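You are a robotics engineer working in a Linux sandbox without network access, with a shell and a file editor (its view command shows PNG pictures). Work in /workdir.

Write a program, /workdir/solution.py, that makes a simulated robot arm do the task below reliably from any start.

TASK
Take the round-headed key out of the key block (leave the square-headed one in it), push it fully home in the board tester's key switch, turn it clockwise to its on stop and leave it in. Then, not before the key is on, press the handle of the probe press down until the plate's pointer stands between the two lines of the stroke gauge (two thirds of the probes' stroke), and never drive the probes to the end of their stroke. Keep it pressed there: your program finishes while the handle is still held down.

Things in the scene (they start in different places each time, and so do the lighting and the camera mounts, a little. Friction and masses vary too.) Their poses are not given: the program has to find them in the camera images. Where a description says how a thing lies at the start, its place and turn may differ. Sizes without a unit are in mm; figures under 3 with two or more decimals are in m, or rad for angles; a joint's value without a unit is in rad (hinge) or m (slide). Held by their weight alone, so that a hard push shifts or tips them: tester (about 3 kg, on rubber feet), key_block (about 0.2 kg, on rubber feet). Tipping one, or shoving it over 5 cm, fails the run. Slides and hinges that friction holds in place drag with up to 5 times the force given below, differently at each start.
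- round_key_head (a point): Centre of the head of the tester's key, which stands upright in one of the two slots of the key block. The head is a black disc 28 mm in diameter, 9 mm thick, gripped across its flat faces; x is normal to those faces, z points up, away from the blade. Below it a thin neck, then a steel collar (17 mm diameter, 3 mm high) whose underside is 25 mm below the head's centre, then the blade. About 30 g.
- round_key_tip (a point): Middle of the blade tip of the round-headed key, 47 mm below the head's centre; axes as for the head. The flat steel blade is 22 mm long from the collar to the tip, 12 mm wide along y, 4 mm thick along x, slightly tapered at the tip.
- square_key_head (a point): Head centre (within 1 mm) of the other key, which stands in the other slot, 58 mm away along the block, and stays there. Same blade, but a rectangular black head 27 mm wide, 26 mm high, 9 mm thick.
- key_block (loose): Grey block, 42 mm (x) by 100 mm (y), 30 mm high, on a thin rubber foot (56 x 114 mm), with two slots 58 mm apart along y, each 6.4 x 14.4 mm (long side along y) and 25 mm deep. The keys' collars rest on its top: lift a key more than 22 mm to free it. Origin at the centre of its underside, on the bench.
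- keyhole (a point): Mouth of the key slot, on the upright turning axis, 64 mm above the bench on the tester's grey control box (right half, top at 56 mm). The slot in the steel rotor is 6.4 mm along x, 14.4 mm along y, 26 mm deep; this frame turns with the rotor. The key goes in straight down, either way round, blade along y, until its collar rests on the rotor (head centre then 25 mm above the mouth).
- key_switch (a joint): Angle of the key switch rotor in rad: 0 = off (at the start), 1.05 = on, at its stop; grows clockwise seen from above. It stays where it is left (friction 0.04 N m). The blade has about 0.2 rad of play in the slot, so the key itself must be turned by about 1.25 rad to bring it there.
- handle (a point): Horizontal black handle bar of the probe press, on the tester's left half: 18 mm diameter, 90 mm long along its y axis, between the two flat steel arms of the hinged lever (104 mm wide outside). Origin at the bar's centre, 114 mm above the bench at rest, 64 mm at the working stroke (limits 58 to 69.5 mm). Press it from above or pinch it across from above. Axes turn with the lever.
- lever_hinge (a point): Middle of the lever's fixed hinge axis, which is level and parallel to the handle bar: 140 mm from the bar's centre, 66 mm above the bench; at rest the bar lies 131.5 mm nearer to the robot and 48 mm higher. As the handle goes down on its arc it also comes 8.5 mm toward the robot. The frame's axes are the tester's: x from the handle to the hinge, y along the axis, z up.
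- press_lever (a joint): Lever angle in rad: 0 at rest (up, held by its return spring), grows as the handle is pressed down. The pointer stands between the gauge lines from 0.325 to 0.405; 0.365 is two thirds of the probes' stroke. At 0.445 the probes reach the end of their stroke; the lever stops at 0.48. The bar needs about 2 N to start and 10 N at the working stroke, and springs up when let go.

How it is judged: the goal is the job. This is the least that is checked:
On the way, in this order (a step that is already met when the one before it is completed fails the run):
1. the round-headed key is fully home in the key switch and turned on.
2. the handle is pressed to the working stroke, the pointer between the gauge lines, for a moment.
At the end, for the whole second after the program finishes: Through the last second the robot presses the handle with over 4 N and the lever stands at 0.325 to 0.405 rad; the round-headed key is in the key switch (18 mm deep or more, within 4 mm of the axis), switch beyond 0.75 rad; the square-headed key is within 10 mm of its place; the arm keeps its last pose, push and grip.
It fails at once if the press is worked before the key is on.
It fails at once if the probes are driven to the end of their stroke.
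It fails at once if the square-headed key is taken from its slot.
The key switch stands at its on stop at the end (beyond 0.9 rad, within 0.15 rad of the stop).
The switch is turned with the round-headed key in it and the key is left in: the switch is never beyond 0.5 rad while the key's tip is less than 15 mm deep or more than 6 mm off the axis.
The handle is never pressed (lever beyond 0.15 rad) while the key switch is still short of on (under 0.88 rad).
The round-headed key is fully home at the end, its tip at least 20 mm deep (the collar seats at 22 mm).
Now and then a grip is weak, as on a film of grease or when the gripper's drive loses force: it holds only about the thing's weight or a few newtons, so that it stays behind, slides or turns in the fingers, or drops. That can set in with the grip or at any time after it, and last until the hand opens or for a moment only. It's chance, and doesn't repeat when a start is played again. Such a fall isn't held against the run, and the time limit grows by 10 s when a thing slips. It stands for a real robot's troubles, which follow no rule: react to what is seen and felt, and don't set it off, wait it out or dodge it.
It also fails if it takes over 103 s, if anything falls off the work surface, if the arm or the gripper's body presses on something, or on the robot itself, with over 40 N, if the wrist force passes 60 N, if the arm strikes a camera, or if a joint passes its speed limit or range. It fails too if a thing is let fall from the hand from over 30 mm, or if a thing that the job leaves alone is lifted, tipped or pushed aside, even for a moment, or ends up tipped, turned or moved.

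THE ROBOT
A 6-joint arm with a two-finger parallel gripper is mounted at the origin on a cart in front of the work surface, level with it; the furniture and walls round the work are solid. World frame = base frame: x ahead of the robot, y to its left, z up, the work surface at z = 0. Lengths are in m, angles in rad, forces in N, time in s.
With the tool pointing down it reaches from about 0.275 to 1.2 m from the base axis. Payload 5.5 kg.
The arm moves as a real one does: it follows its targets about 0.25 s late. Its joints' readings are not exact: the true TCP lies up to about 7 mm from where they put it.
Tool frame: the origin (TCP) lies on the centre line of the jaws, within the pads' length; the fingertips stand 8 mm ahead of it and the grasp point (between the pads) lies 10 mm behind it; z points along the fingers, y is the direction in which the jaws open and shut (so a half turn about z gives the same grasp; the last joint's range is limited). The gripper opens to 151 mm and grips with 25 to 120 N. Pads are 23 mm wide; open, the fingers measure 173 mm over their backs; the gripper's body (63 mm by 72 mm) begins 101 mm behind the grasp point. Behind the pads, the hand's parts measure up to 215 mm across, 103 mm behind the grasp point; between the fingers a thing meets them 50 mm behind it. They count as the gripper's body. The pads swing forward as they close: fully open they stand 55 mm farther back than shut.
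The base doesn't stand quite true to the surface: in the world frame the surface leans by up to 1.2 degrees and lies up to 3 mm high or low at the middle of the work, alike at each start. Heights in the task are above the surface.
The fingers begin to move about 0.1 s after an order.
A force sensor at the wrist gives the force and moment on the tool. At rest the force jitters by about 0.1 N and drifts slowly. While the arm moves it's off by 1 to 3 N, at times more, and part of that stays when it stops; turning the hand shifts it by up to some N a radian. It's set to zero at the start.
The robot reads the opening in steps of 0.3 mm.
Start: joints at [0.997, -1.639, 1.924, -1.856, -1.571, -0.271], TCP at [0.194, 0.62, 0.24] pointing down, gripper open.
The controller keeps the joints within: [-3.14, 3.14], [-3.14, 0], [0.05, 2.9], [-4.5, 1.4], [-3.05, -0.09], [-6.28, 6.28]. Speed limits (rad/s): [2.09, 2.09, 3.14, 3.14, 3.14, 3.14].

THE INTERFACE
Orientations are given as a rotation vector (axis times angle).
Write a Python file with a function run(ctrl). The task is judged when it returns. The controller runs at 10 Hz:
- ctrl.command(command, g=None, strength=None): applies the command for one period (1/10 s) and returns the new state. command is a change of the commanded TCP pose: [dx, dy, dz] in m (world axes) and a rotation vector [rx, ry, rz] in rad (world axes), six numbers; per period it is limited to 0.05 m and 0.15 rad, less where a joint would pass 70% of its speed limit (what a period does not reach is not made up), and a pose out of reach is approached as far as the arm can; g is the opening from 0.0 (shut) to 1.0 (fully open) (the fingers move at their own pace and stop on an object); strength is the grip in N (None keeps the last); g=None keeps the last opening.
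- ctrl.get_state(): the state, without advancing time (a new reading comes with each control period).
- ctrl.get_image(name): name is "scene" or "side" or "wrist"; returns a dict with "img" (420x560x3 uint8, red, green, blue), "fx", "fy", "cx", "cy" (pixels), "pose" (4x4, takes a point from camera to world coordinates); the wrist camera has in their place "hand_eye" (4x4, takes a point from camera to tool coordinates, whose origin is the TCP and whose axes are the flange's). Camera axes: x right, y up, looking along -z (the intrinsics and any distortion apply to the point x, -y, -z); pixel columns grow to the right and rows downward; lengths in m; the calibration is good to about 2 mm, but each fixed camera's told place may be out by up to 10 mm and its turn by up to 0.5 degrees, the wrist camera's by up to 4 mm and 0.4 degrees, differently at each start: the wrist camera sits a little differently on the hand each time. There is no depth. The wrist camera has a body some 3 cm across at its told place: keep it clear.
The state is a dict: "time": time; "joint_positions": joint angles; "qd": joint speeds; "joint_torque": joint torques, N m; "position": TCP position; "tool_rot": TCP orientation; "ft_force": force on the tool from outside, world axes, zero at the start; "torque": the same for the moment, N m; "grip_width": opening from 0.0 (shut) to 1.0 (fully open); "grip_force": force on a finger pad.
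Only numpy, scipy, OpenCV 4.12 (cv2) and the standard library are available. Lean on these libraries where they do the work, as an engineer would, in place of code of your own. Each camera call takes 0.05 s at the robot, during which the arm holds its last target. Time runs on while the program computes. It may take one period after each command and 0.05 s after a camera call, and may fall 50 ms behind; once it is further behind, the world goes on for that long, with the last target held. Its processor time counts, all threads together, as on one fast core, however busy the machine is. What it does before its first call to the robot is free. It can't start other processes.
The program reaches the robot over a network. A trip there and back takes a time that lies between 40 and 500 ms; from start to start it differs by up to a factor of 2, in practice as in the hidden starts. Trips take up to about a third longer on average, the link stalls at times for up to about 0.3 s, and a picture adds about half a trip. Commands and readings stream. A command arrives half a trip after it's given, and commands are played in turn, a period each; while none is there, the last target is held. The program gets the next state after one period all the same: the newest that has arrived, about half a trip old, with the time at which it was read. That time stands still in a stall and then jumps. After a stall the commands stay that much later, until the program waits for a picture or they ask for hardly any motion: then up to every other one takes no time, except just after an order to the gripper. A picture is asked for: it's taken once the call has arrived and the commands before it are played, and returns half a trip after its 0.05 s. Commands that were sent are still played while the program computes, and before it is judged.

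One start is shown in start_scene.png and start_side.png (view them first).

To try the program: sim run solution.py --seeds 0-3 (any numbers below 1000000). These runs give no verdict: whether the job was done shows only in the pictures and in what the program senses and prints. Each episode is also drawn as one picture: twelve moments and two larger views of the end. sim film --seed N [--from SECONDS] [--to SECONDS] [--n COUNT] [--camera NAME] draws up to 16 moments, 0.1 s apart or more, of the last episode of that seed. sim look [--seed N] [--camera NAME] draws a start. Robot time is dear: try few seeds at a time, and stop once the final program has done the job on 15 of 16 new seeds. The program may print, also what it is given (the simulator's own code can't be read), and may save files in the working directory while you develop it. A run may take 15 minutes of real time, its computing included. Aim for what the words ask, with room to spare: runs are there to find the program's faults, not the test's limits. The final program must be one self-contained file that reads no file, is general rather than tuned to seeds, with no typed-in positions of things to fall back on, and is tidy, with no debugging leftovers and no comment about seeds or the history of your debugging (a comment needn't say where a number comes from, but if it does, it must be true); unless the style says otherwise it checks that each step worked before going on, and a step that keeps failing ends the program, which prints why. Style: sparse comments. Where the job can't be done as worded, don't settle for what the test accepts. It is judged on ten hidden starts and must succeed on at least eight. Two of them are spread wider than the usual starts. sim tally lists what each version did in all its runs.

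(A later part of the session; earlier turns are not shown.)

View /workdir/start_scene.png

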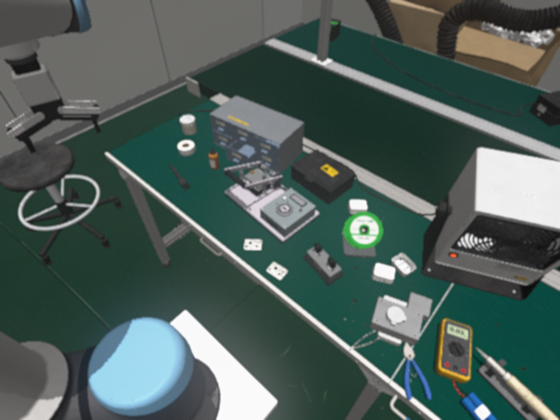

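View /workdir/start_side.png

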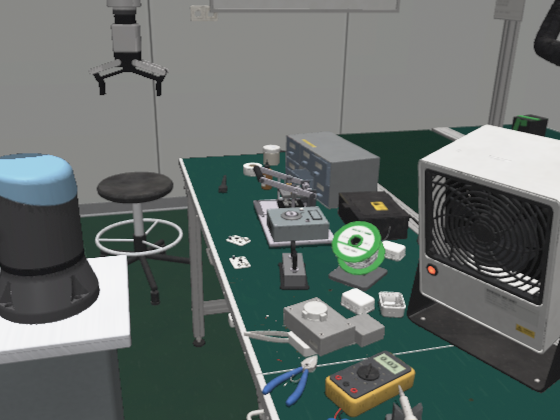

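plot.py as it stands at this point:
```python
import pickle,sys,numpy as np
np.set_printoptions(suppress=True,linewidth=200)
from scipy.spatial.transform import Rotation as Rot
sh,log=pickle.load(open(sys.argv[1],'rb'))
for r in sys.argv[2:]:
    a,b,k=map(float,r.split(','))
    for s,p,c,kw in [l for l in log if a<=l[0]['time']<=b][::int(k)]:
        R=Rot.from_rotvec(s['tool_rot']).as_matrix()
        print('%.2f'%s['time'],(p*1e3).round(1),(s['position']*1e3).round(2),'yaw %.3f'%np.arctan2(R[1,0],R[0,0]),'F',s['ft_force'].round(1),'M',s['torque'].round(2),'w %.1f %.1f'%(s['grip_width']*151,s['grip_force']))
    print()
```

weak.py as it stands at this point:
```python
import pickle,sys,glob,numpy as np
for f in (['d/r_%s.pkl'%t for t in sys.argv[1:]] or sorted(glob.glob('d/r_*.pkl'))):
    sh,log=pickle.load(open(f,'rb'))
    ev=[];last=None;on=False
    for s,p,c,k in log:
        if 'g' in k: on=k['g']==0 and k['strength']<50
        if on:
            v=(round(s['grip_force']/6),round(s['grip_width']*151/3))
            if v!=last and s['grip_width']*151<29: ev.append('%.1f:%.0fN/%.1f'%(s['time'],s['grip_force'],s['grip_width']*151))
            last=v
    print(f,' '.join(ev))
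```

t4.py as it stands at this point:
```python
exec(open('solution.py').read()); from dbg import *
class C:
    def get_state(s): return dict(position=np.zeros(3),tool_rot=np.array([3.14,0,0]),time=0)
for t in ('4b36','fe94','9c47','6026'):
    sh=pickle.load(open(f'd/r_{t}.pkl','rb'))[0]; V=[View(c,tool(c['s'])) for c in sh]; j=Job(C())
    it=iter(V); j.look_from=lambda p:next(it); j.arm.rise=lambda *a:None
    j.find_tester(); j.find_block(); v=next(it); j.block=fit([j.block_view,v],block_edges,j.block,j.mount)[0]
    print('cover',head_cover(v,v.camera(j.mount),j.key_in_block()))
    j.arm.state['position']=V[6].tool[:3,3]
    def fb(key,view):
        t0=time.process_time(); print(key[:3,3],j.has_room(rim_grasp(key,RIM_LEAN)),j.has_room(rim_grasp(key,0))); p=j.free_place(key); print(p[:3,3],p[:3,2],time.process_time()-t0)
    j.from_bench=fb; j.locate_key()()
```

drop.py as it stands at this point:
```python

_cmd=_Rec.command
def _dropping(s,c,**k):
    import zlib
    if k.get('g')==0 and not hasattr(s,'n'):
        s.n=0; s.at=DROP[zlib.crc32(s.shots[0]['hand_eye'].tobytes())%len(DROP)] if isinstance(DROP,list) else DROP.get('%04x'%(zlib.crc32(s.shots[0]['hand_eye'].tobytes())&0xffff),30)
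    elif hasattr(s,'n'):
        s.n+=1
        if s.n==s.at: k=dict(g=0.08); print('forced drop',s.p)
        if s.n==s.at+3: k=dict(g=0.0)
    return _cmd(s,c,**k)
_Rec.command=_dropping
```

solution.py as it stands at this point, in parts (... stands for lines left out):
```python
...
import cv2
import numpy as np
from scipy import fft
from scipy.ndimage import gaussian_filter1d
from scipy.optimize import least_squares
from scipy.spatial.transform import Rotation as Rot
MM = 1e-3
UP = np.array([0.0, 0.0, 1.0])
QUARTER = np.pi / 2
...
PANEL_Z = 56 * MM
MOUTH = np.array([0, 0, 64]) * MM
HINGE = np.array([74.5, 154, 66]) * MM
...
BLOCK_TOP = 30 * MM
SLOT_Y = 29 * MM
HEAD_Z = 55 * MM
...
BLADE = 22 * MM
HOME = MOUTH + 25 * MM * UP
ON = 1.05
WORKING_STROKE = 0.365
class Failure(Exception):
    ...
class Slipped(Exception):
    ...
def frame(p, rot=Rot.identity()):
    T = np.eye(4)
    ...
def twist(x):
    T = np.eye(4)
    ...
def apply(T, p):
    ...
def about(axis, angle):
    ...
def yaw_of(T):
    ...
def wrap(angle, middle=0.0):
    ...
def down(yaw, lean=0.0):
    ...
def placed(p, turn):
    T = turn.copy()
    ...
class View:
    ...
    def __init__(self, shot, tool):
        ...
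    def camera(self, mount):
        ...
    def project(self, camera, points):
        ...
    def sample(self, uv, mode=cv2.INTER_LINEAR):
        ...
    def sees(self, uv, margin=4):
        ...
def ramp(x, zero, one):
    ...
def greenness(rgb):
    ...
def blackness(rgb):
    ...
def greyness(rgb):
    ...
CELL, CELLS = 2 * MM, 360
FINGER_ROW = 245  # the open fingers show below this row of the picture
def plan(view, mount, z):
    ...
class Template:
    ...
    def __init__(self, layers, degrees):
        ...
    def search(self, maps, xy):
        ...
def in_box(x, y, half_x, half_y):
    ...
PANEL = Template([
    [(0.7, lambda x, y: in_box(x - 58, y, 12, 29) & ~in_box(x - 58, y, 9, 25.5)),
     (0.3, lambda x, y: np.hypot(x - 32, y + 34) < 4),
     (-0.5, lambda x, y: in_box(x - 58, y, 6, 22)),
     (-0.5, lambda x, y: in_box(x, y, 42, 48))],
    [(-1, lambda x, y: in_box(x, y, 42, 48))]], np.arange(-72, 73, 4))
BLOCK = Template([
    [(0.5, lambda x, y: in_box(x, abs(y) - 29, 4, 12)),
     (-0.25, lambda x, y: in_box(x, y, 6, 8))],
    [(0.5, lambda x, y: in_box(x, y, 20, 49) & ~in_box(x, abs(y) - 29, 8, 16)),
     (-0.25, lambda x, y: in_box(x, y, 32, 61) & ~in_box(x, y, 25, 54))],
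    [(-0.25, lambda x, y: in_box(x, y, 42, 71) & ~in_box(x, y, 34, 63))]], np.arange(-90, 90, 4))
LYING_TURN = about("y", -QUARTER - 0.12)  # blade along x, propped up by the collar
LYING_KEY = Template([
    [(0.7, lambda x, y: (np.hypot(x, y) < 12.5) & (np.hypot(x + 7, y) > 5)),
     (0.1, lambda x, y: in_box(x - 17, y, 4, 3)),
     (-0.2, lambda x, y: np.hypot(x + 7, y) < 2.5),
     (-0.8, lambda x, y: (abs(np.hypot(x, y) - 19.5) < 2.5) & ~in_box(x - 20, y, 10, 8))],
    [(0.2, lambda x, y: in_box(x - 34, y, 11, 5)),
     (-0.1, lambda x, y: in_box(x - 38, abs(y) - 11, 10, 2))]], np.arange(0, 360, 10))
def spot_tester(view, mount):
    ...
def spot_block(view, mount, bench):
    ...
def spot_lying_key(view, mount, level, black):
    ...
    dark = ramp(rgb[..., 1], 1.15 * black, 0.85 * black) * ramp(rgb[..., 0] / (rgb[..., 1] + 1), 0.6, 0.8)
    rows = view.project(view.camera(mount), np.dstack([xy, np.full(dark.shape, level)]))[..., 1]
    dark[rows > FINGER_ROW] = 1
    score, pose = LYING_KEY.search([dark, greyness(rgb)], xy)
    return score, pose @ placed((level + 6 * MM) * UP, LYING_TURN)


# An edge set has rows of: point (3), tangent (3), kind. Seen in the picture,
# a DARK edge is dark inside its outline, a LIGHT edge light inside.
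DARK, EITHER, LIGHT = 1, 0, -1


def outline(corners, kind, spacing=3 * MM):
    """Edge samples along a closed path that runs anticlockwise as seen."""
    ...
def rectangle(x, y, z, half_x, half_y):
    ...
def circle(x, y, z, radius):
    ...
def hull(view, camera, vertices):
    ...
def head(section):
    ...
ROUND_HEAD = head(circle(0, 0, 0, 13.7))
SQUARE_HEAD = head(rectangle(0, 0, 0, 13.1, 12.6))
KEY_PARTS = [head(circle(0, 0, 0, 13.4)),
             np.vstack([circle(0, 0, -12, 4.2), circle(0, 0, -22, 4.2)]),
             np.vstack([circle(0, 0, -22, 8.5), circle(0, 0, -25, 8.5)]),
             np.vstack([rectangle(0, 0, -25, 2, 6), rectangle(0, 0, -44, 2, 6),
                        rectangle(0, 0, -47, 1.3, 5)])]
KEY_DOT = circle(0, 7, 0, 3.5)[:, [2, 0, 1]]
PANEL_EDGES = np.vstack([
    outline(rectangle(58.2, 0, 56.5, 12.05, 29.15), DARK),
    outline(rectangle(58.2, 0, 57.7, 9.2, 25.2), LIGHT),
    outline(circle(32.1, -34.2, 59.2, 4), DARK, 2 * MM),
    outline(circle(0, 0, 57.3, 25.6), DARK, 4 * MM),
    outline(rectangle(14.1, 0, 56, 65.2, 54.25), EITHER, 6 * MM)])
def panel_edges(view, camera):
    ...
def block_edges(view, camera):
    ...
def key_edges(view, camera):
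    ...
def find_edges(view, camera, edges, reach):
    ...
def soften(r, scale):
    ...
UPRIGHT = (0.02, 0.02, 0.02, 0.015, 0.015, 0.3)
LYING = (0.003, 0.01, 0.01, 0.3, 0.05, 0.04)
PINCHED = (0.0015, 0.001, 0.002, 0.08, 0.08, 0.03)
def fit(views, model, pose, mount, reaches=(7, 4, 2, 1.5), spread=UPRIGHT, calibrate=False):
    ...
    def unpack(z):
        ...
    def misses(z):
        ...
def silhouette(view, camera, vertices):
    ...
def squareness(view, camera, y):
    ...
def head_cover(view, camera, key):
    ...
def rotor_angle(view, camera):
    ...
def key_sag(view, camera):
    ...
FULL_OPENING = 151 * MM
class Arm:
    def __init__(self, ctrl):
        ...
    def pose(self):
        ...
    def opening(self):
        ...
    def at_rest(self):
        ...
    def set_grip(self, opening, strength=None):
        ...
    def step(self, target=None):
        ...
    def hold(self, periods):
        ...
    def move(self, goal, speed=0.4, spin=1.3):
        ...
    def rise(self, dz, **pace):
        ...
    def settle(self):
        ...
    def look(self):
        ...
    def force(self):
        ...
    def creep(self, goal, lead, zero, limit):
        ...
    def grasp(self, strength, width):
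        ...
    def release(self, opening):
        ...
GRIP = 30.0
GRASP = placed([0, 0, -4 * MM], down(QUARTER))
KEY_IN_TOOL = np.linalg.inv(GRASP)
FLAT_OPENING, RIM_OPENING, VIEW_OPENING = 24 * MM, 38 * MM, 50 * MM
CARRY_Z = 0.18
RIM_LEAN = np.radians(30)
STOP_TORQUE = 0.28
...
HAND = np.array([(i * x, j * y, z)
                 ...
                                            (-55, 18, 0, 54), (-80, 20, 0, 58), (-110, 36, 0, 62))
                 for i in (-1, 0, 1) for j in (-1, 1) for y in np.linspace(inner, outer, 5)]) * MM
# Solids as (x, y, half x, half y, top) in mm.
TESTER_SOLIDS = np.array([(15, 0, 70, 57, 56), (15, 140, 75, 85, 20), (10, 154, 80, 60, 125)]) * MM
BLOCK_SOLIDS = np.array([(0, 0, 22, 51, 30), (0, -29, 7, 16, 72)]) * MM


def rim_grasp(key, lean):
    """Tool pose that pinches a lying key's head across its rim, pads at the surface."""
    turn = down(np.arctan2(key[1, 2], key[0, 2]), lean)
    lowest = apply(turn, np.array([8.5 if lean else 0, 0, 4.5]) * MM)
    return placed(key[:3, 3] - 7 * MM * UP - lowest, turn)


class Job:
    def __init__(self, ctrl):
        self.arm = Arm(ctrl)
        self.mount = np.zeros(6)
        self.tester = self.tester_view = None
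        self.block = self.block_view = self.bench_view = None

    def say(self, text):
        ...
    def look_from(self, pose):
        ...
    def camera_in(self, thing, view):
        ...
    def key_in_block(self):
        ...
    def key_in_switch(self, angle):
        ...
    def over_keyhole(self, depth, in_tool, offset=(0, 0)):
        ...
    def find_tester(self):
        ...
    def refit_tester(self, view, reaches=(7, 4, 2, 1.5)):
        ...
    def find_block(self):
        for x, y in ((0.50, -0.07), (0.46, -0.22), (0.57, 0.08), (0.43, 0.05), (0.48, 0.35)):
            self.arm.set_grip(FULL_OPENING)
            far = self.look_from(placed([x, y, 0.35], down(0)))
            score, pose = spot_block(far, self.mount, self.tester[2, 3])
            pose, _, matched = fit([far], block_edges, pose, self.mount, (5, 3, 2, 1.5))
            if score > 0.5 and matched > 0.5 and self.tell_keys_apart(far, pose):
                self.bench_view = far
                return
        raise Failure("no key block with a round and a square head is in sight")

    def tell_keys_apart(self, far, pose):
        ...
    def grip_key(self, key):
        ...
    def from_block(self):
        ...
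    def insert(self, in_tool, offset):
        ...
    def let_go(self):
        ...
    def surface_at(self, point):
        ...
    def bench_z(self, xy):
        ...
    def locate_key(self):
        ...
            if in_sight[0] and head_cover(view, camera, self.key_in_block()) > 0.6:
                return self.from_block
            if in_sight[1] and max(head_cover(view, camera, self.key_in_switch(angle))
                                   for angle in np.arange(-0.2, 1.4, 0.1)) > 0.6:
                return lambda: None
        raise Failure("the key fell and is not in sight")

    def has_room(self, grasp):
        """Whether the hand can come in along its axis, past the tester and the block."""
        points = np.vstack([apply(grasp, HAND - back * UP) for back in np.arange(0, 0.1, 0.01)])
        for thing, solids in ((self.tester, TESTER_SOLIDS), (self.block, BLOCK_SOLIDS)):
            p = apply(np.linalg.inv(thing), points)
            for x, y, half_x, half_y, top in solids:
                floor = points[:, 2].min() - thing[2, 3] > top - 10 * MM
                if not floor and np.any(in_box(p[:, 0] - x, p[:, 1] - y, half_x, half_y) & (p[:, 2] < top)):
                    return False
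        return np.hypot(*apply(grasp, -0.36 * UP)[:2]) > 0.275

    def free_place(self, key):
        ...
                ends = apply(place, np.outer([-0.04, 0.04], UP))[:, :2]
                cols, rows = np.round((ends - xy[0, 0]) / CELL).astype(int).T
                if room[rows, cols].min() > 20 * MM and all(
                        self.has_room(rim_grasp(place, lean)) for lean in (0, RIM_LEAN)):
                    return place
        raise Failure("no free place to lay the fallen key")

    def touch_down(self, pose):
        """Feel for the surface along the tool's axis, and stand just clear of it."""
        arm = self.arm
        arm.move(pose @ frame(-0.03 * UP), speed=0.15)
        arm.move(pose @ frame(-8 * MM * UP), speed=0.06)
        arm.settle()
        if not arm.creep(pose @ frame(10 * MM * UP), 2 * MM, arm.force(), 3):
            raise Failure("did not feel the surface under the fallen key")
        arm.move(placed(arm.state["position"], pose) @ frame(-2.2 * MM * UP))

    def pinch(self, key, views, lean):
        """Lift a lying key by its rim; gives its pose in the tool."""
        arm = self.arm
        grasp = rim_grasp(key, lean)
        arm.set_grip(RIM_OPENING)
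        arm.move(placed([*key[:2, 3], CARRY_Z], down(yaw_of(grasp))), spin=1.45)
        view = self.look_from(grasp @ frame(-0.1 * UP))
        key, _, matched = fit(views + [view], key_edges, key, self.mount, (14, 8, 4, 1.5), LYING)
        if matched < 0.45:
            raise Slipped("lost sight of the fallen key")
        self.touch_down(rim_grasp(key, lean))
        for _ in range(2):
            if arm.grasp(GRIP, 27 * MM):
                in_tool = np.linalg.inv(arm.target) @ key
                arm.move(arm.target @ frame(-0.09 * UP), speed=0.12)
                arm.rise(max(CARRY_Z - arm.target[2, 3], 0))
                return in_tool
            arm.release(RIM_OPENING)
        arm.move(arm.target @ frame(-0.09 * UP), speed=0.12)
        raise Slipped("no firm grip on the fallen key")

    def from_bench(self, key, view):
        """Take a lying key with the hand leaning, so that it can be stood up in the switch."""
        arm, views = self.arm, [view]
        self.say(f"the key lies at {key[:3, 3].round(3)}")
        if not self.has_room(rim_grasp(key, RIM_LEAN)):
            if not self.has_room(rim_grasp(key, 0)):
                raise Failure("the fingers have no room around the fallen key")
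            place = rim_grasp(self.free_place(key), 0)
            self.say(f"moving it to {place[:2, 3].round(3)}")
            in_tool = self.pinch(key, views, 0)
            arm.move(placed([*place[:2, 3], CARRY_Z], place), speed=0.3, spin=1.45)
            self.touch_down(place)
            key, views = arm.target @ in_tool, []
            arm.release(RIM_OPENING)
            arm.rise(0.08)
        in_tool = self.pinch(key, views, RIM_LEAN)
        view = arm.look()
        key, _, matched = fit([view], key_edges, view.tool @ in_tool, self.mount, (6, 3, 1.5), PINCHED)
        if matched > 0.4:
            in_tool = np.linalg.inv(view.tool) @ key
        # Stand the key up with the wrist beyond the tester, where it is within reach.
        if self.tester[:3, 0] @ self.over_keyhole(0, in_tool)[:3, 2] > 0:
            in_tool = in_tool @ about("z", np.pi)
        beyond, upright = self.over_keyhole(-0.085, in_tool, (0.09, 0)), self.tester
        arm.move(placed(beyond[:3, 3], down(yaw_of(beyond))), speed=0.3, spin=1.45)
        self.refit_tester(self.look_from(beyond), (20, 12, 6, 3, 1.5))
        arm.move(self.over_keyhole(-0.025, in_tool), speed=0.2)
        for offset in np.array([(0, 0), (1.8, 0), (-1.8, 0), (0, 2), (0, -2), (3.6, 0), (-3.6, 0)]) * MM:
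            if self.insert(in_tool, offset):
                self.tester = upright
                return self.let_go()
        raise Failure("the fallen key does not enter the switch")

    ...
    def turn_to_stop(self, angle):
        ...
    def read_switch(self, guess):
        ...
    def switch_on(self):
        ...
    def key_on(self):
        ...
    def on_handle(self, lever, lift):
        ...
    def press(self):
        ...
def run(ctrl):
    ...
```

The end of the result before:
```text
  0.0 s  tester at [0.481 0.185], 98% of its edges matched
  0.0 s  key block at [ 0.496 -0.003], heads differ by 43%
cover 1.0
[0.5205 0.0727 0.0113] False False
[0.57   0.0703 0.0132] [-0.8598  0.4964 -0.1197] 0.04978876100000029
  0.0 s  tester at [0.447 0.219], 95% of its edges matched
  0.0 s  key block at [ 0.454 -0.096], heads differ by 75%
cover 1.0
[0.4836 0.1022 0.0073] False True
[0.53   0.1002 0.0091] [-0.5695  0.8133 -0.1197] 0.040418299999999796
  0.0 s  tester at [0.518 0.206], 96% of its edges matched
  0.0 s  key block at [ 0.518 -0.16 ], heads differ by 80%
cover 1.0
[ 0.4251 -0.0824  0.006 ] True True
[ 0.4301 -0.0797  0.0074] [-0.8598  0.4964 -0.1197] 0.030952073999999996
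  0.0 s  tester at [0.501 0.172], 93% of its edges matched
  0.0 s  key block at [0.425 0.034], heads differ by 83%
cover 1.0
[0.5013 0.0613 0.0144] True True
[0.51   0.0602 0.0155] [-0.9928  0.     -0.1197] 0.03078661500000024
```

```bash
cd /workdir; python3 - <<'E'
s=open('job.py').read()
s=s.replace('''def rim_grasp(key, lean):''','''def rim_grasp(key, lean=0.0, swivel=0.0):''').replace("key[0, 2]), lean)","key[0, 2]) + swivel, lean)")
a=s.index('    def has_room'); b=s.index('    def touch_down')
s=s[:a]+'''    def bare_mat(self, xy):
        """Distance from each place to the nearest thing on the mat."""
        room, cells = self.mat
        cols, rows = np.clip(np.round((xy - cells[0, 0]) / CELL), 0, CELLS - 1).astype(int).T
        return room[rows.T, cols.T]

    def has_room(self, grasp):
        """Whether the hand can come in along its axis, past the tester and the block."""
        points = np.vstack([apply(grasp, HAND - back * UP) for back in np.arange(0, 0.1, 0.01)])
        for thing, solids in ((self.tester, TESTER_SOLIDS), (self.block, BLOCK_SOLIDS)):
            x, y, z = apply(np.linalg.inv(thing), points).T
            for cx, cy, half_x, half_y, top in solids:
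                if z.min() < top - 10 * MM and np.any(in_box(x - cx, y - cy, half_x, half_y) & (z < top)):
                    return False
        return np.hypot(*apply(grasp, -0.36 * UP)[:2]) > 0.275

    def can_lean(self, key):
        grasp = rim_grasp(key, RIM_LEAN)
        points = apply(grasp, HAND)
        low = points[abs(points[:, 2] - self.bench_z(key[:2, 3]) - 0.04) < 0.02]
        return np.all(self.bare_mat(low[:, :2]) > 0) and self.has_room(grasp)

    def free_place(self, key, swivel):
        """Where to lay the key on bare mat, its head to the robot, with room for a leaning hand."""
        spots = self.mat[1][::5, ::5].reshape(-1, 2)
        for spot in sorted(spots[self.bare_mat(spots) > 42 * MM],
                           key=lambda p: np.linalg.norm(p - key[:2, 3])):
            for yaw in np.radians([0, -30, 30, -55, 55]):
                place = placed([*spot, self.bench_z(spot) + 6 * MM], about("z", yaw) @ LYING_TURN)
                if (self.bare_mat(apply(place, -0.04 * UP)[:2]) > 15 * MM and self.can_lean(place)
                        and self.has_room(rim_grasp(place, swivel=swivel))):
                    return place
        raise Failure("no free place to lay the fallen key")

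'''+s[b:]
s=s.replace("return room[rows.T, cols.T]","return room[rows, cols]")
s=s.replace("                self.bench_view = far\n","                self.mat = map_mat(far, self.mount, self.block[2, 3])\n").replace("self.block_view = self.bench_view = None","self.block_view = self.mat = None")
s=s.replace("def pinch(self, key, views, lean):","def pinch(self, key, views, lean=0.0, swivel=0.0):").replace("grasp = rim_grasp(key, lean)\n","grasp = rim_grasp(key, lean, swivel)\n").replace("self.touch_down(rim_grasp(key, lean))","self.touch_down(rim_grasp(key, lean, swivel))")
a=s.index('        if not self.has_room(rim_grasp(key, RIM_LEAN))'); b=s.index('        in_tool = self.pinch(key, views, RIM_LEAN)')
s=s[:a]+'''        if not self.can_lean(key):
            key, views = self.move_clear(key, view), []
'''+s[b:]
s=s.replace('''    def from_bench(''','''    def move_clear(self, key, view):
        """With the hand upright, move a lying key out of a tight spot; gives its new pose."""
        arm = self.arm
        for swivel in (0, 0.3, -0.3, 0.6, -0.6):
            if self.has_room(rim_grasp(key, swivel=swivel)):
                break
        else:
            raise Failure("the fingers have no room around the fallen key")
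        place = rim_grasp(self.free_place(key, swivel), swivel=swivel)
        self.say(f"moving it to {place[:2, 3].round(3)}")
        in_tool = self.pinch(key, [view], swivel=swivel)
        arm.move(placed([*place[:2, 3], CARRY_Z], place), speed=0.3, spin=1.45)
        self.touch_down(place)
        key = arm.target @ in_tool
        arm.release(RIM_OPENING)
        arm.rise(0.08)
        return key

    def from_bench(''')
s=s.replace('''        arm.move(placed([*key[:2, 3], CARRY_Z], down(yaw_of(grasp))), spin=1.45)
''','''        if views:
            arm.move(placed([*key[:2, 3], CARRY_Z], down(yaw_of(grasp))), spin=1.45)
''')
open('job.py','w').write(s)
s=open('vis.py').read()
s=s.replace('''# An edge set''','''def map_mat(view, mount, bench):
    """Distance from each cell to the nearest that is not bare mat, and the cells' places."""
    rgb, xy = plan(view, mount, bench)
    bare = cv2.medianBlur(np.uint8(greenness(rgb) > 0.5), 5)
    return cv2.distanceTransform(bare, cv2.DIST_L2, 5) * CELL, xy


# An edge set''',1)
open('vis.py','w').write(s)
s=open('t4.py').read()
s=s.replace("j.has_room(rim_grasp(key,RIM_LEAN)),j.has_room(rim_grasp(key,0))","j.can_lean(key),[j.has_room(rim_grasp(key,0,w)) for w in (0,.3,-.3,.6,-.6)]").replace("free_place(key)","free_place(key,0)")
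open('t4.py','w').write(s)
E
cat vis.py arm.py job.py > solution.py; python3 t4.py
cat > drop.py <<'E'

_cmd=_Rec.command
def _mode(s):
    if not hasattr(s,'mode'):
        import os
        for i,m in enumerate(MODES):
            try: os.mkdir('/workdir/d/lock_%s_%d'%(BATCH,i)); s.mode=m; break
            except FileExistsError: pass
        print('MODE',s.mode)
    return s.mode
def _dropping(s,c,**k):
    if k.get('g')==0 and not hasattr(s,'n'): s.n=0
    elif hasattr(s,'n') and isinstance(_mode(s),int):
        s.n+=1
        if s.n==s.mode: k=dict(g=0.08); print('forced drop',s.p)
        if s.n==s.mode+3: k=dict(g=0.0)
    return _cmd(s,c,**k)
_Rec.command=_dropping
_gk=Job.grip_key
def _grip(j,key):
    m=_mode(j.arm.ctrl)
    if isinstance(m,tuple) and not hasattr(j,'once'): j.once=1; key=key@frame(np.array(m)*MM)
    return _gk(j,key)
Job.grip_key=_grip
E
(cat solution.py rec.py drop.py; echo "BATCH='a'; MODES=[11,19,25,36,44,56,(0,0,7),(0,3,0)]") > x.py; time sim run x.py --seeds 14-21
```

```text
  0.0 s  tester at [0.481 0.185], 98% of its edges matched
  0.0 s  key block at [ 0.496 -0.003], heads differ by 43%
cover 1.0
[0.5205 0.0727 0.0113] False [False, False, np.True_, False, np.True_]
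[0.57   0.0703 0.0132] [-0.8598 -0.4964 -0.1197] 0.01448062299999986
  0.0 s  tester at [0.447 0.219], 95% of its edges matched
  0.0 s  key block at [ 0.454 -0.096], heads differ by 75%
cover 1.0
[0.4836 0.1022 0.0073] False [np.True_, np.True_, np.True_, np.True_, np.True_]
[0.53   0.1002 0.0091] [-0.8598 -0.4964 -0.1197] 0.014522910999999361
  0.0 s  tester at [0.518 0.206], 96% of its edges matched
  0.0 s  key block at [ 0.518 -0.16 ], heads differ by 80%
cover 1.0
[ 0.4251 -0.0824  0.006 ] True [np.True_, np.True_, np.True_, np.True_, np.True_]
[ 0.4301 -0.0797  0.0074] [-0.8598  0.4964 -0.1197] 0.013490072999999825
  0.0 s  tester at [0.501 0.172], 93% of its edges matched
  0.0 s  key block at [0.425 0.034], heads differ by 83%
cover 1.0
[0.5013 0.0613 0.0144] False [np.True_, np.True_, np.True_, np.True_, np.True_]
[0.5    0.0602 0.0153] [-0.8598 -0.4964 -0.1197] 0.011610381000000558
seed 14: ran (31.38 s, 1.49 s of it while the program computed)
  peaks (forces smoothed over 0.04 s; joint_speed as a share of its limit): {'wrist_N': 1.59, 'joint_speed': 0.38}
  printed:
      7.6 s  tester at [0.457 0.227], 96% of its edges matched
     29.8 s  stopped: no key block with a round and a square head is in sight
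    saved 296c
seed 15: stopped at 27.07 s: the arm or the gripper's body pressed on something with over 40 N (gripper body on solder_dispenser_c0) (27.07 s, 0.64 s of it while the program computed)
  peaks (forces smoothed over 0.04 s; joint_speed as a share of its limit): {'wrist_N': 69.01, 'joint_speed': 0.43}
  printed:
      7.1 s  tester at [0.447 0.283], 98% of its edges matched
     11.6 s  key block at [ 0.446 -0.004], heads differ by 54%
    MODE 25
    forced drop [0.4327 0.0262 0.1826]
     19.4 s  the fingers are empty
     21.3 s  the key lies at [ 0.56  -0.019  0.011]
     21.3 s  moving it to [0.55 0.  ]
    saved da5a
seed 16: ran (59.25 s, 0.75 s of it while the program computed)
  peaks (forces smoothed over 0.04 s; joint_speed as a share of its limit): {'wrist_N': 15.8, 'joint_speed': 0.44}
  printed:
      7.7 s  tester at [0.544 0.129], 98% of its edges matched
     12.1 s  key block at [ 0.436 -0.086], heads differ by 70%
    MODE 19
    forced drop [ 0.4218 -0.0602  0.096 ]
     19.6 s  the fingers are empty
     40.7 s  key pushed in by 20.6 mm, ending with 6.4 N
     46.0 s  key turned by 1.56 rad, ending with 0.31 N m
     48.9 s  key in the switch, rotor at 1.04 rad
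     57.6 s  handle held 50.6 mm down with 9.8 N
    saved 59a9
seed 17: ran (57.19 s, 0.97 s of it while the program computed)
  peaks (forces smoothed over 0.04 s; joint_speed as a share of its limit): {'wrist_N': 13.12, 'joint_speed': 0.44}
  printed:
      8.0 s  tester at [0.488 0.215], 93% of its edges matched
     12.5 s  key block at [ 0.454 -0.105], heads differ by 80%
    MODE 11
    forced drop [ 0.4409 -0.0783  0.069 ]
     19.1 s  the fingers are empty
     39.2 s  key pushed in by 20.2 mm, ending with 4.3 N
     44.3 s  key turned by 1.53 rad, ending with 0.28 N m
     47.1 s  key in the switch, rotor at 1.02 rad
     55.6 s  handle held 50.6 mm down with 9.3 N
    saved 9de6
seed 18: stopped at 30.75 s: the force at the wrist passed 60 N (30.75 s, 0.59 s of it while the program computed)
  peaks (forces smoothed over 0.04 s; joint_speed as a share of its limit): {'wrist_N': 62.02, 'joint_speed': 0.41}
  printed:
      7.5 s  tester at [0.475 0.29 ], 90% of its edges matched
     12.0 s  key block at [ 0.484 -0.049], heads differ by 71%
    MODE 36
    forced drop [0.4731 0.2398 0.185 ]
     21.0 s  the fingers are empty
     22.9 s  the key lies at [0.442 0.295 0.074]
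    saved 3566
seed 19: ran (34.4 s, 1.95 s of it while the program computed)
  peaks (forces smoothed over 0.04 s; joint_speed as a share of its limit): {'wrist_N': 6.52, 'joint_speed': 0.41}
  printed:
      7.2 s  tester at [0.417 0.259], 91% of its edges matched
     11.5 s  key block at [ 0.5  -0.17], heads differ by 76%
    MODE 44
    forced drop [0.4147 0.254  0.1815]
     21.1 s  the fingers are empty
     32.8 s  stopped: the key fell and is not in sight
    saved db79
seed 20: ran (47.28 s, 0.69 s of it while the program computed)
  peaks (forces smoothed over 0.04 s; joint_speed as a share of its limit): {'wrist_N': 9.88, 'joint_speed': 0.44}
  printed:
      7.2 s  tester at [0.446 0.238], 95% of its edges matched
     11.6 s  key block at [ 0.496 -0.059], heads differ by 69%
    MODE 56
    forced drop [0.4446 0.237  0.1227]
     23.0 s  the fingers are empty
     26.9 s  key in the switch, rotor at 0.00 rad
     34.1 s  key turned by 1.51 rad, ending with 0.29 N m
     37.0 s  key in the switch, rotor at 1.04 rad
     45.6 s  handle held 50.4 mm down with 10.1 N
    saved da39
seed 21: ran (58.01 s, 0.65 s of it while the program computed)
  peaks (forces smoothed over 0.04 s; joint_speed as a share of its limit): {'wrist_N': 13.34, 'joint_speed': 0.42}
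  printed:
      7.6 s  tester at [0.437 0.286], 99% of its edges matched
     12.6 s  key block at [ 0.428 -0.106], heads differ by 74%
    MODE (0, 0, 7)
     23.4 s  the key has slid 14 mm in the fingers
     32.7 s  key pushed in by 19.6 mm, ending with 4.3 N
     35.6 s  key in the switch, rotor at 0.00 rad
     44.6 s  key turned by 1.75 rad, ending with 0.20 N m
     47.8 s  key in the switch, rotor at 1.04 rad
     56.4 s  handle held 50.6 mm down with 9.1 N
    saved c71b
seed 14 drawn, picture: /workdir/pics/film_27_14.png
seed 15 drawn, picture: /workdir/pics/film_27_15.png
seed 16 drawn, picture: /workdir/pics/film_27_16.png
seed 17 drawn, picture: /workdir/pics/film_27_17.png
seed 18 drawn, picture: /workdir/pics/film_27_18.png
seed 19 drawn, picture: /workdir/pics/film_27_19.png
seed 20 drawn, picture: /workdir/pics/film_27_20.png
seed 21 drawn, picture: /workdir/pics/film_27_21.png
8 run

real	6m44.161s
user	0m0.053s
sys	0m0.013s
```

```bash
cd /workdir; python3 - <<'E'
import pickle,cv2,numpy as np
rows=[]
for t,idx in (('296c',(3,4,5)),('296c',(6,7,8)),('da5a',(3,6,7)),('3566',(6,7,-1)),('db79',(6,7,-1))):
    sh=pickle.load(open(f'd/r_{t}.pkl','rb'))[0]; print(t,len(sh))
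    rows.append(np.hstack([sh[min(i,len(sh)-1)]['img'][...,::-1] for i in idx]))
cv2.imwrite('m.png',np.vstack(rows))
E
python3 plot.py d/r_3566.pkl 28,31,1;  python3 plot.py d/r_da5a.pkl 25.5,28,1; python3 weak.py c71b 59a9 9de6 da39; python3 plot.py d/r_c71b.pkl 36,45,3
```

View /workdir/m.png

```text
296c 14
296c 14
da5a 8
3566 8
db79 11
28.07 [441.7 293.1  78.8] [441.97 293.72  79.67] yaw 1.683 F [-2.1  2.5  6.5] M [ 1.31  0.69 -0.28] w 38.0 3.7
28.18 [441.7 292.8  78.3] [441.94 293.72  79.66] yaw 1.683 F [-2.2  2.5  6.7] M [ 1.31  0.7  -0.27] w 38.0 3.7
28.27 [441.7 292.5  77.8] [441.95 293.72  79.68] yaw 1.683 F [-1.9  2.5  6.8] M [ 1.3   0.7  -0.29] w 38.0 3.8
28.37 [441.8 292.5  77.7] [441.96 293.71  79.62] yaw 1.683 F [-2.3  2.8  7.3] M [ 1.28  0.75 -0.31] w 38.0 4.0
28.48 [441.8 292.5  77.6] [442.03 293.64  79.48] yaw 1.683 F [-3.1  3.5  9.4] M [ 1.14  0.96 -0.45] w 38.0 5.3
28.57 [441.8 293.   78.6] [442.12 293.53  79.27] yaw 1.683 F [-4.7  5.  12.7] M [ 0.94  1.31 -0.66] w 38.0 7.1
28.68 [441.9 294.1  80.4] [442.27 293.44  79.06] yaw 1.683 F [-6.8  6.2 17. ] M [ 0.63  1.85 -0.99] w 38.0 9.5
28.77 [441.9 294.7  81.4] [442.34 293.39  78.9 ] yaw 1.683 F [-8.3  6.8 19.8] M [ 0.4   2.21 -1.22] w 38.0 11.0
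28.88 [441.9 294.7  81.4] [442.39 293.41  78.9 ] yaw 1.683 F [-8.8  6.8 19.9] M [ 0.35  2.32 -1.3 ] w 38.0 11.1
28.98 [441.9 294.7  81.4] [442.24 293.56  79.18] yaw 1.683 F [-7.2  4.8 14.5] M [ 0.68  1.96 -1.05] w 38.0 8.2
29.07 [441.9 294.7  81.4] [442.01 293.79  79.69] yaw 1.683 F [-3.4  1.6  5.9] M [ 1.2   1.12 -0.52] w 38.0 3.5
29.18 [441.9 294.7  81.4] [441.99 294.15  80.35] yaw 1.683 F [ 1.1 -0.   0.9] M [ 1.61 -0.19  0.25] w 34.1 0.6
29.27 [441.9 294.7  81.4] [442.15 294.45  80.93] yaw 1.683 F [1.6 0.2 4. ] M [ 0.95 -0.4   0.34] w 22.3 27.9
29.38 [441.9 294.7  81.4] [444.36 295.36  83.63] yaw 1.681 F [-1.5  1.7 38.5] M [-4.95  0.59 -0.29] w 10.1 40.4
29.48 [441.9 294.7  81.4] [444.26 295.43  83.75] yaw 1.681 F [-1.   1.7 36.8] M [-4.74  0.39 -0.17] w 10.1 39.6
29.57 [441.9 294.7  81.4] [444.24 295.44  83.8 ] yaw 1.681 F [-0.9  1.5 36.3] M [-4.67  0.3  -0.13] w 9.8 39.2
29.68 [441.9 294.7  81.4] [444.23 295.45  83.8 ] yaw 1.681 F [-0.6  1.4 36. ] M [-4.64  0.27 -0.12] w 9.8 39.1
29.77 [441.9 294.7  81.4] [444.23 295.46  83.81] yaw 1.681 F [-0.8  1.3 36. ] M [-4.63  0.26 -0.1 ] w 9.8 39.0
29.88 [441.9 294.7  81.4] [444.23 295.46  83.82] yaw 1.681 F [-0.6  1.3 36. ] M [-4.62  0.25 -0.09] w 9.8 39.0
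29.98 [441.9 294.7  81.4] [444.24 295.47  83.73] yaw 1.681 F [ 1.1  2.7 20.6] M [-1.31  0.27 -0.08] w 13.7 10.1
30.07 [441.9 294.7  81.4] [443.41 295.17  82.83] yaw 1.682 F [ 2.1 -0.9 11.1] M [-0.51 -0.32  0.3 ] w 28.2 5.0
30.18 [441.9 294.7  81.4] [442.11 294.83  81.64] yaw 1.683 F [ 0.  -0.3  1.2] M [ 1.34  0.27 -0.01] w 38.0 0.8
30.27 [441.9 294.7  81.4] [442.01 294.77  81.5 ] yaw 1.683 F [ 0.1 -0.2  2.3] M [ 1.3   0.26 -0.  ] w 38.0 1.0
30.37 [441.9 294.7  81.4] [442.01 294.78  81.48] yaw 1.683 F [-0.  -0.2  2.2] M [ 1.3   0.26 -0.01] w 38.0 1.0
30.48 [441.9 294.7  81.4] [442.01 294.78  81.49] yaw 1.683 F [-0.2 -0.1  2.3] M [ 1.3   0.27 -0.01] w 38.0 1.0
30.57 [441.9 294.7  81.4] [441.98 294.77  81.53] yaw 1.683 F [-5.6 -0.3 11.4] M [-0.42  1.98 -0.95] w 34.4 6.3

25.52 [559.6 -18.7 108.1] [559.82 -18.8  126.24] yaw -1.333 F [-0.  -0.3  0.1] M [-0.01 -0.02 -0.02] w 38.0 0.0
25.62 [559.6 -18.7 108.1] [559.65 -18.74 117.5 ] yaw -1.334 F [-1.3 -0.  -0.4] M [-0.02 -0.03 -0.02] w 38.0 0.0
25.73 [559.6 -18.7 108.1] [559.55 -18.72 112.63] yaw -1.334 F [-0.4 -0.4 -0.7] M [-0.04 -0.03 -0.01] w 38.0 0.0
26.23 [559.6 -18.6 104.9] [559.64 -18.72 108.24] yaw -1.334 F [-0.5 -0.1  0.4] M [-0.   -0.04 -0.01] w 38.0 0.2
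26.33 [559.5 -18.2  96.6] [559.6  -18.71 108.11] yaw -1.334 F [-0.4  0.   0.7] M [ 0.01 -0.05  0.  ] w 38.0 0.2
26.43 [559.5 -17.6  84.9] [559.65 -18.71 108.08] yaw -1.334 F [-0.1 -0.   1. ] M [ 0.   -0.05 -0.  ] w 38.0 0.2
26.53 [559.4 -17.   71.5] [559.66 -18.58 107.17] yaw -1.334 F [-1.3  1.1  3.7] M [0.58 0.25 0.01] w 38.0 1.1
26.62 [559.3 -16.3  58.1] [559.88 -18.32 104.6 ] yaw -1.333 F [-2.4  5.1  8.8] M [2.04 0.76 0.11] w 38.0 3.5
26.73 [559.3 -15.8  46.4] [560.29 -17.74  98.6 ] yaw -1.332 F [-6.2 12.8 18.5] M [4.96 1.66 0.29] w 38.0 8.1
26.83 [559.2 -15.4  38.1] [560.7  -16.87  89.96] yaw -1.331 F [-7.1 20.8 28.2] M [7.86 2.37 0.51] w 38.0 12.1
26.93 [559.2 -15.3  35. ] [560.72 -15.97  78.9 ] yaw -1.330 F [-10.   24.2  29.3] M [8.98 2.79 0.58] w 38.0 12.8

d/r_c71b.pkl 17.4:0N/24.0 17.8:0N/16.2 17.9:31N/6.7 18.6:7N/8.4 18.7:2N/8.9 19.0:35N/5.6 37.6:0N/24.0 38.0:0N/19.0 38.1:30N/7.3 38.4:9N/8.7 42.7:9N/8.7 42.9:8N/8.9 43.5:8N/10.6 44.4:8N/13.7
36.02 [435.5 284.8 136.2] [435.24 284.62 151.63] yaw 1.403 F [ 0.3 -0.   0.2] M [-0.04  0.05  0.01] w 50.0 0.0
36.33 [436.1 285.  107.4] [435.39 284.68 149.22] yaw 1.403 F [0.2 0.5 0.4] M [-0.05  0.07  0.02] w 24.9 0.0
36.62 [436.4 285.2  91.9] [435.83 284.83 131.92] yaw 1.403 F [-0.1  0.6  0.8] M [-0.05  0.07  0.01] w 24.0 0.0
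36.92 [436.4 285.2  91.9] [436.25 285.05 107.86] yaw 1.403 F [ 0.5 -0.2 -0.6] M [-0.04  0.07  0.01] w 24.0 0.0
37.23 [436.4 285.2  91.9] [436.32 285.13  94.11] yaw 1.403 F [-0.1  0.4  0.2] M [-0.05  0.06  0.01] w 24.0 0.0
37.52 [436.4 285.2  91.9] [436.4  285.16  92.15] yaw 1.403 F [-0.  -0.1  0.3] M [-0.03  0.05  0.  ] w 24.0 0.0
37.82 [436.4 285.2  91.9] [436.42 285.18  91.94] yaw 1.403 F [-0.1  0.   0.3] M [-0.03  0.05 -0.  ] w 24.0 0.0
38.12 [436.4 285.2  91.9] [436.69 285.24  92.18] yaw 1.403 F [-0.6 -0.   3. ] M [-0.09  0.33 -0.01] w 7.3 29.6
38.42 [436.4 285.2  91.9] [436.5  285.2   91.98] yaw 1.403 F [0.5 0.1 0.8] M [-0.03  0.04  0.  ] w 8.7 8.8
38.72 [436.4 285.2  91.9] [436.49 285.18  91.96] yaw 1.403 F [0.4 0.4 0.8] M [-0.03  0.03 -0.01] w 8.7 8.3
39.02 [436.4 285.2  91.9] [436.5  285.18  91.98] yaw 1.403 F [0.4 0.5 0.7] M [-0.01  0.04  0.01] w 8.7 8.3
39.33 [436.4 285.2  91.9] [436.51 285.19  91.99] yaw 1.320 F [0.  0.  0.4] M [-0.06  0.07  0.01] w 8.7 8.3
39.62 [436.4 285.2  91.9] [436.5  285.17  91.98] yaw 1.159 F [ 0.5 -0.9  0.9] M [-0.15 -0.09  0.02] w 8.7 8.2
39.92 [436.4 285.2  91.9] [436.5  285.15  91.97] yaw 0.976 F [ 0.5 -0.6  0.6] M [-0.23 -0.11  0.13] w 8.7 8.3
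40.23 [436.4 285.2  91.9] [436.51 285.15  91.97] yaw 0.796 F [ 0.2 -1.3  0.5] M [-0.2  -0.02  0.14] w 8.7 8.3
40.52 [436.4 285.2  91.9] [436.47 285.16  91.95] yaw 0.616 F [ 0.7 -0.  -0.1] M [-0.17  0.    0.12] w 8.7 8.3
40.83 [436.4 285.2  91.9] [436.47 285.16  91.95] yaw 0.436 F [-0.2 -0.6  0.9] M [-0.13  0.05  0.13] w 8.7 8.3
41.11 [436.4 285.2  91.9] [436.46 285.16  91.95] yaw 0.290 F [0.6 0.4 1.3] M [-0.08  0.05  0.12] w 8.7 8.3
41.42 [436.4 285.2  91.9] [436.45 285.18  91.94] yaw 0.220 F [ 0.5 -0.2  0.5] M [-0.06  0.04  0.13] w 8.7 8.2
41.72 [436.4 285.2  91.9] [436.46 285.17  91.95] yaw 0.172 F [ 0.2 -0.1  0.5] M [-0.03  0.04  0.13] w 8.7 8.2
42.01 [436.4 285.2  91.9] [436.48 285.19  91.97] yaw 0.128 F [ 0.8 -0.5  0.6] M [-0.03  0.06  0.13] w 8.7 8.2
42.33 [436.4 285.2  91.9] [436.46 285.18  91.94] yaw 0.081 F [0.5 0.1 0.4] M [-0.01  0.06  0.11] w 8.7 8.2
42.62 [436.4 285.2  91.9] [436.45 285.17  91.92] yaw 0.036 F [ 0.3 -0.6  0.7] M [-0.04  0.11  0.13] w 8.7 8.2
42.92 [436.4 285.2  91.9] [436.43 285.16  91.92] yaw -0.008 F [ 0.2 -0.1  0.6] M [-0.08  0.05  0.17] w 8.9 8.3
43.22 [436.4 285.2  91.9] [436.42 285.16  91.92] yaw -0.053 F [-0.   0.1  0.4] M [-0.11  0.06  0.18] w 9.8 8.3
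43.52 [436.4 285.2  91.9] [436.42 285.15  91.92] yaw -0.099 F [ 0.1 -0.2  0.1] M [-0.14  0.06  0.18] w 10.6 8.3
43.83 [436.4 285.2  91.9] [436.42 285.15  91.9 ] yaw -0.144 F [-0.1 -0.2 -0.5] M [-0.15  0.06  0.19] w 11.7 8.3
44.12 [436.4 285.2  91.9] [436.4  285.15  91.89] yaw -0.188 F [ 0.1 -0.2 -0.2] M [-0.16  0.06  0.2 ] w 12.6 8.3
44.40 [436.4 285.2  91.9] [436.4  285.16  91.9 ] yaw -0.230 F [-0.1 -0.4 -0.2] M [-0.16  0.07  0.2 ] w 13.7 8.3
44.72 [436.4 285.2  91.9] [436.39 285.13  91.89] yaw -0.278 F [ 0.7 -0.2 -0.1] M [-0.19  0.06  0.2 ] w 14.8 8.3

Traceback (most recent call last):
  File "/workdir/weak.py", line 6, in <module>
    if 'g' in k: on=k['g']==0 and k['strength']<50
                                  ~^^^^^^^^^^^^
KeyError: 'strength'
```

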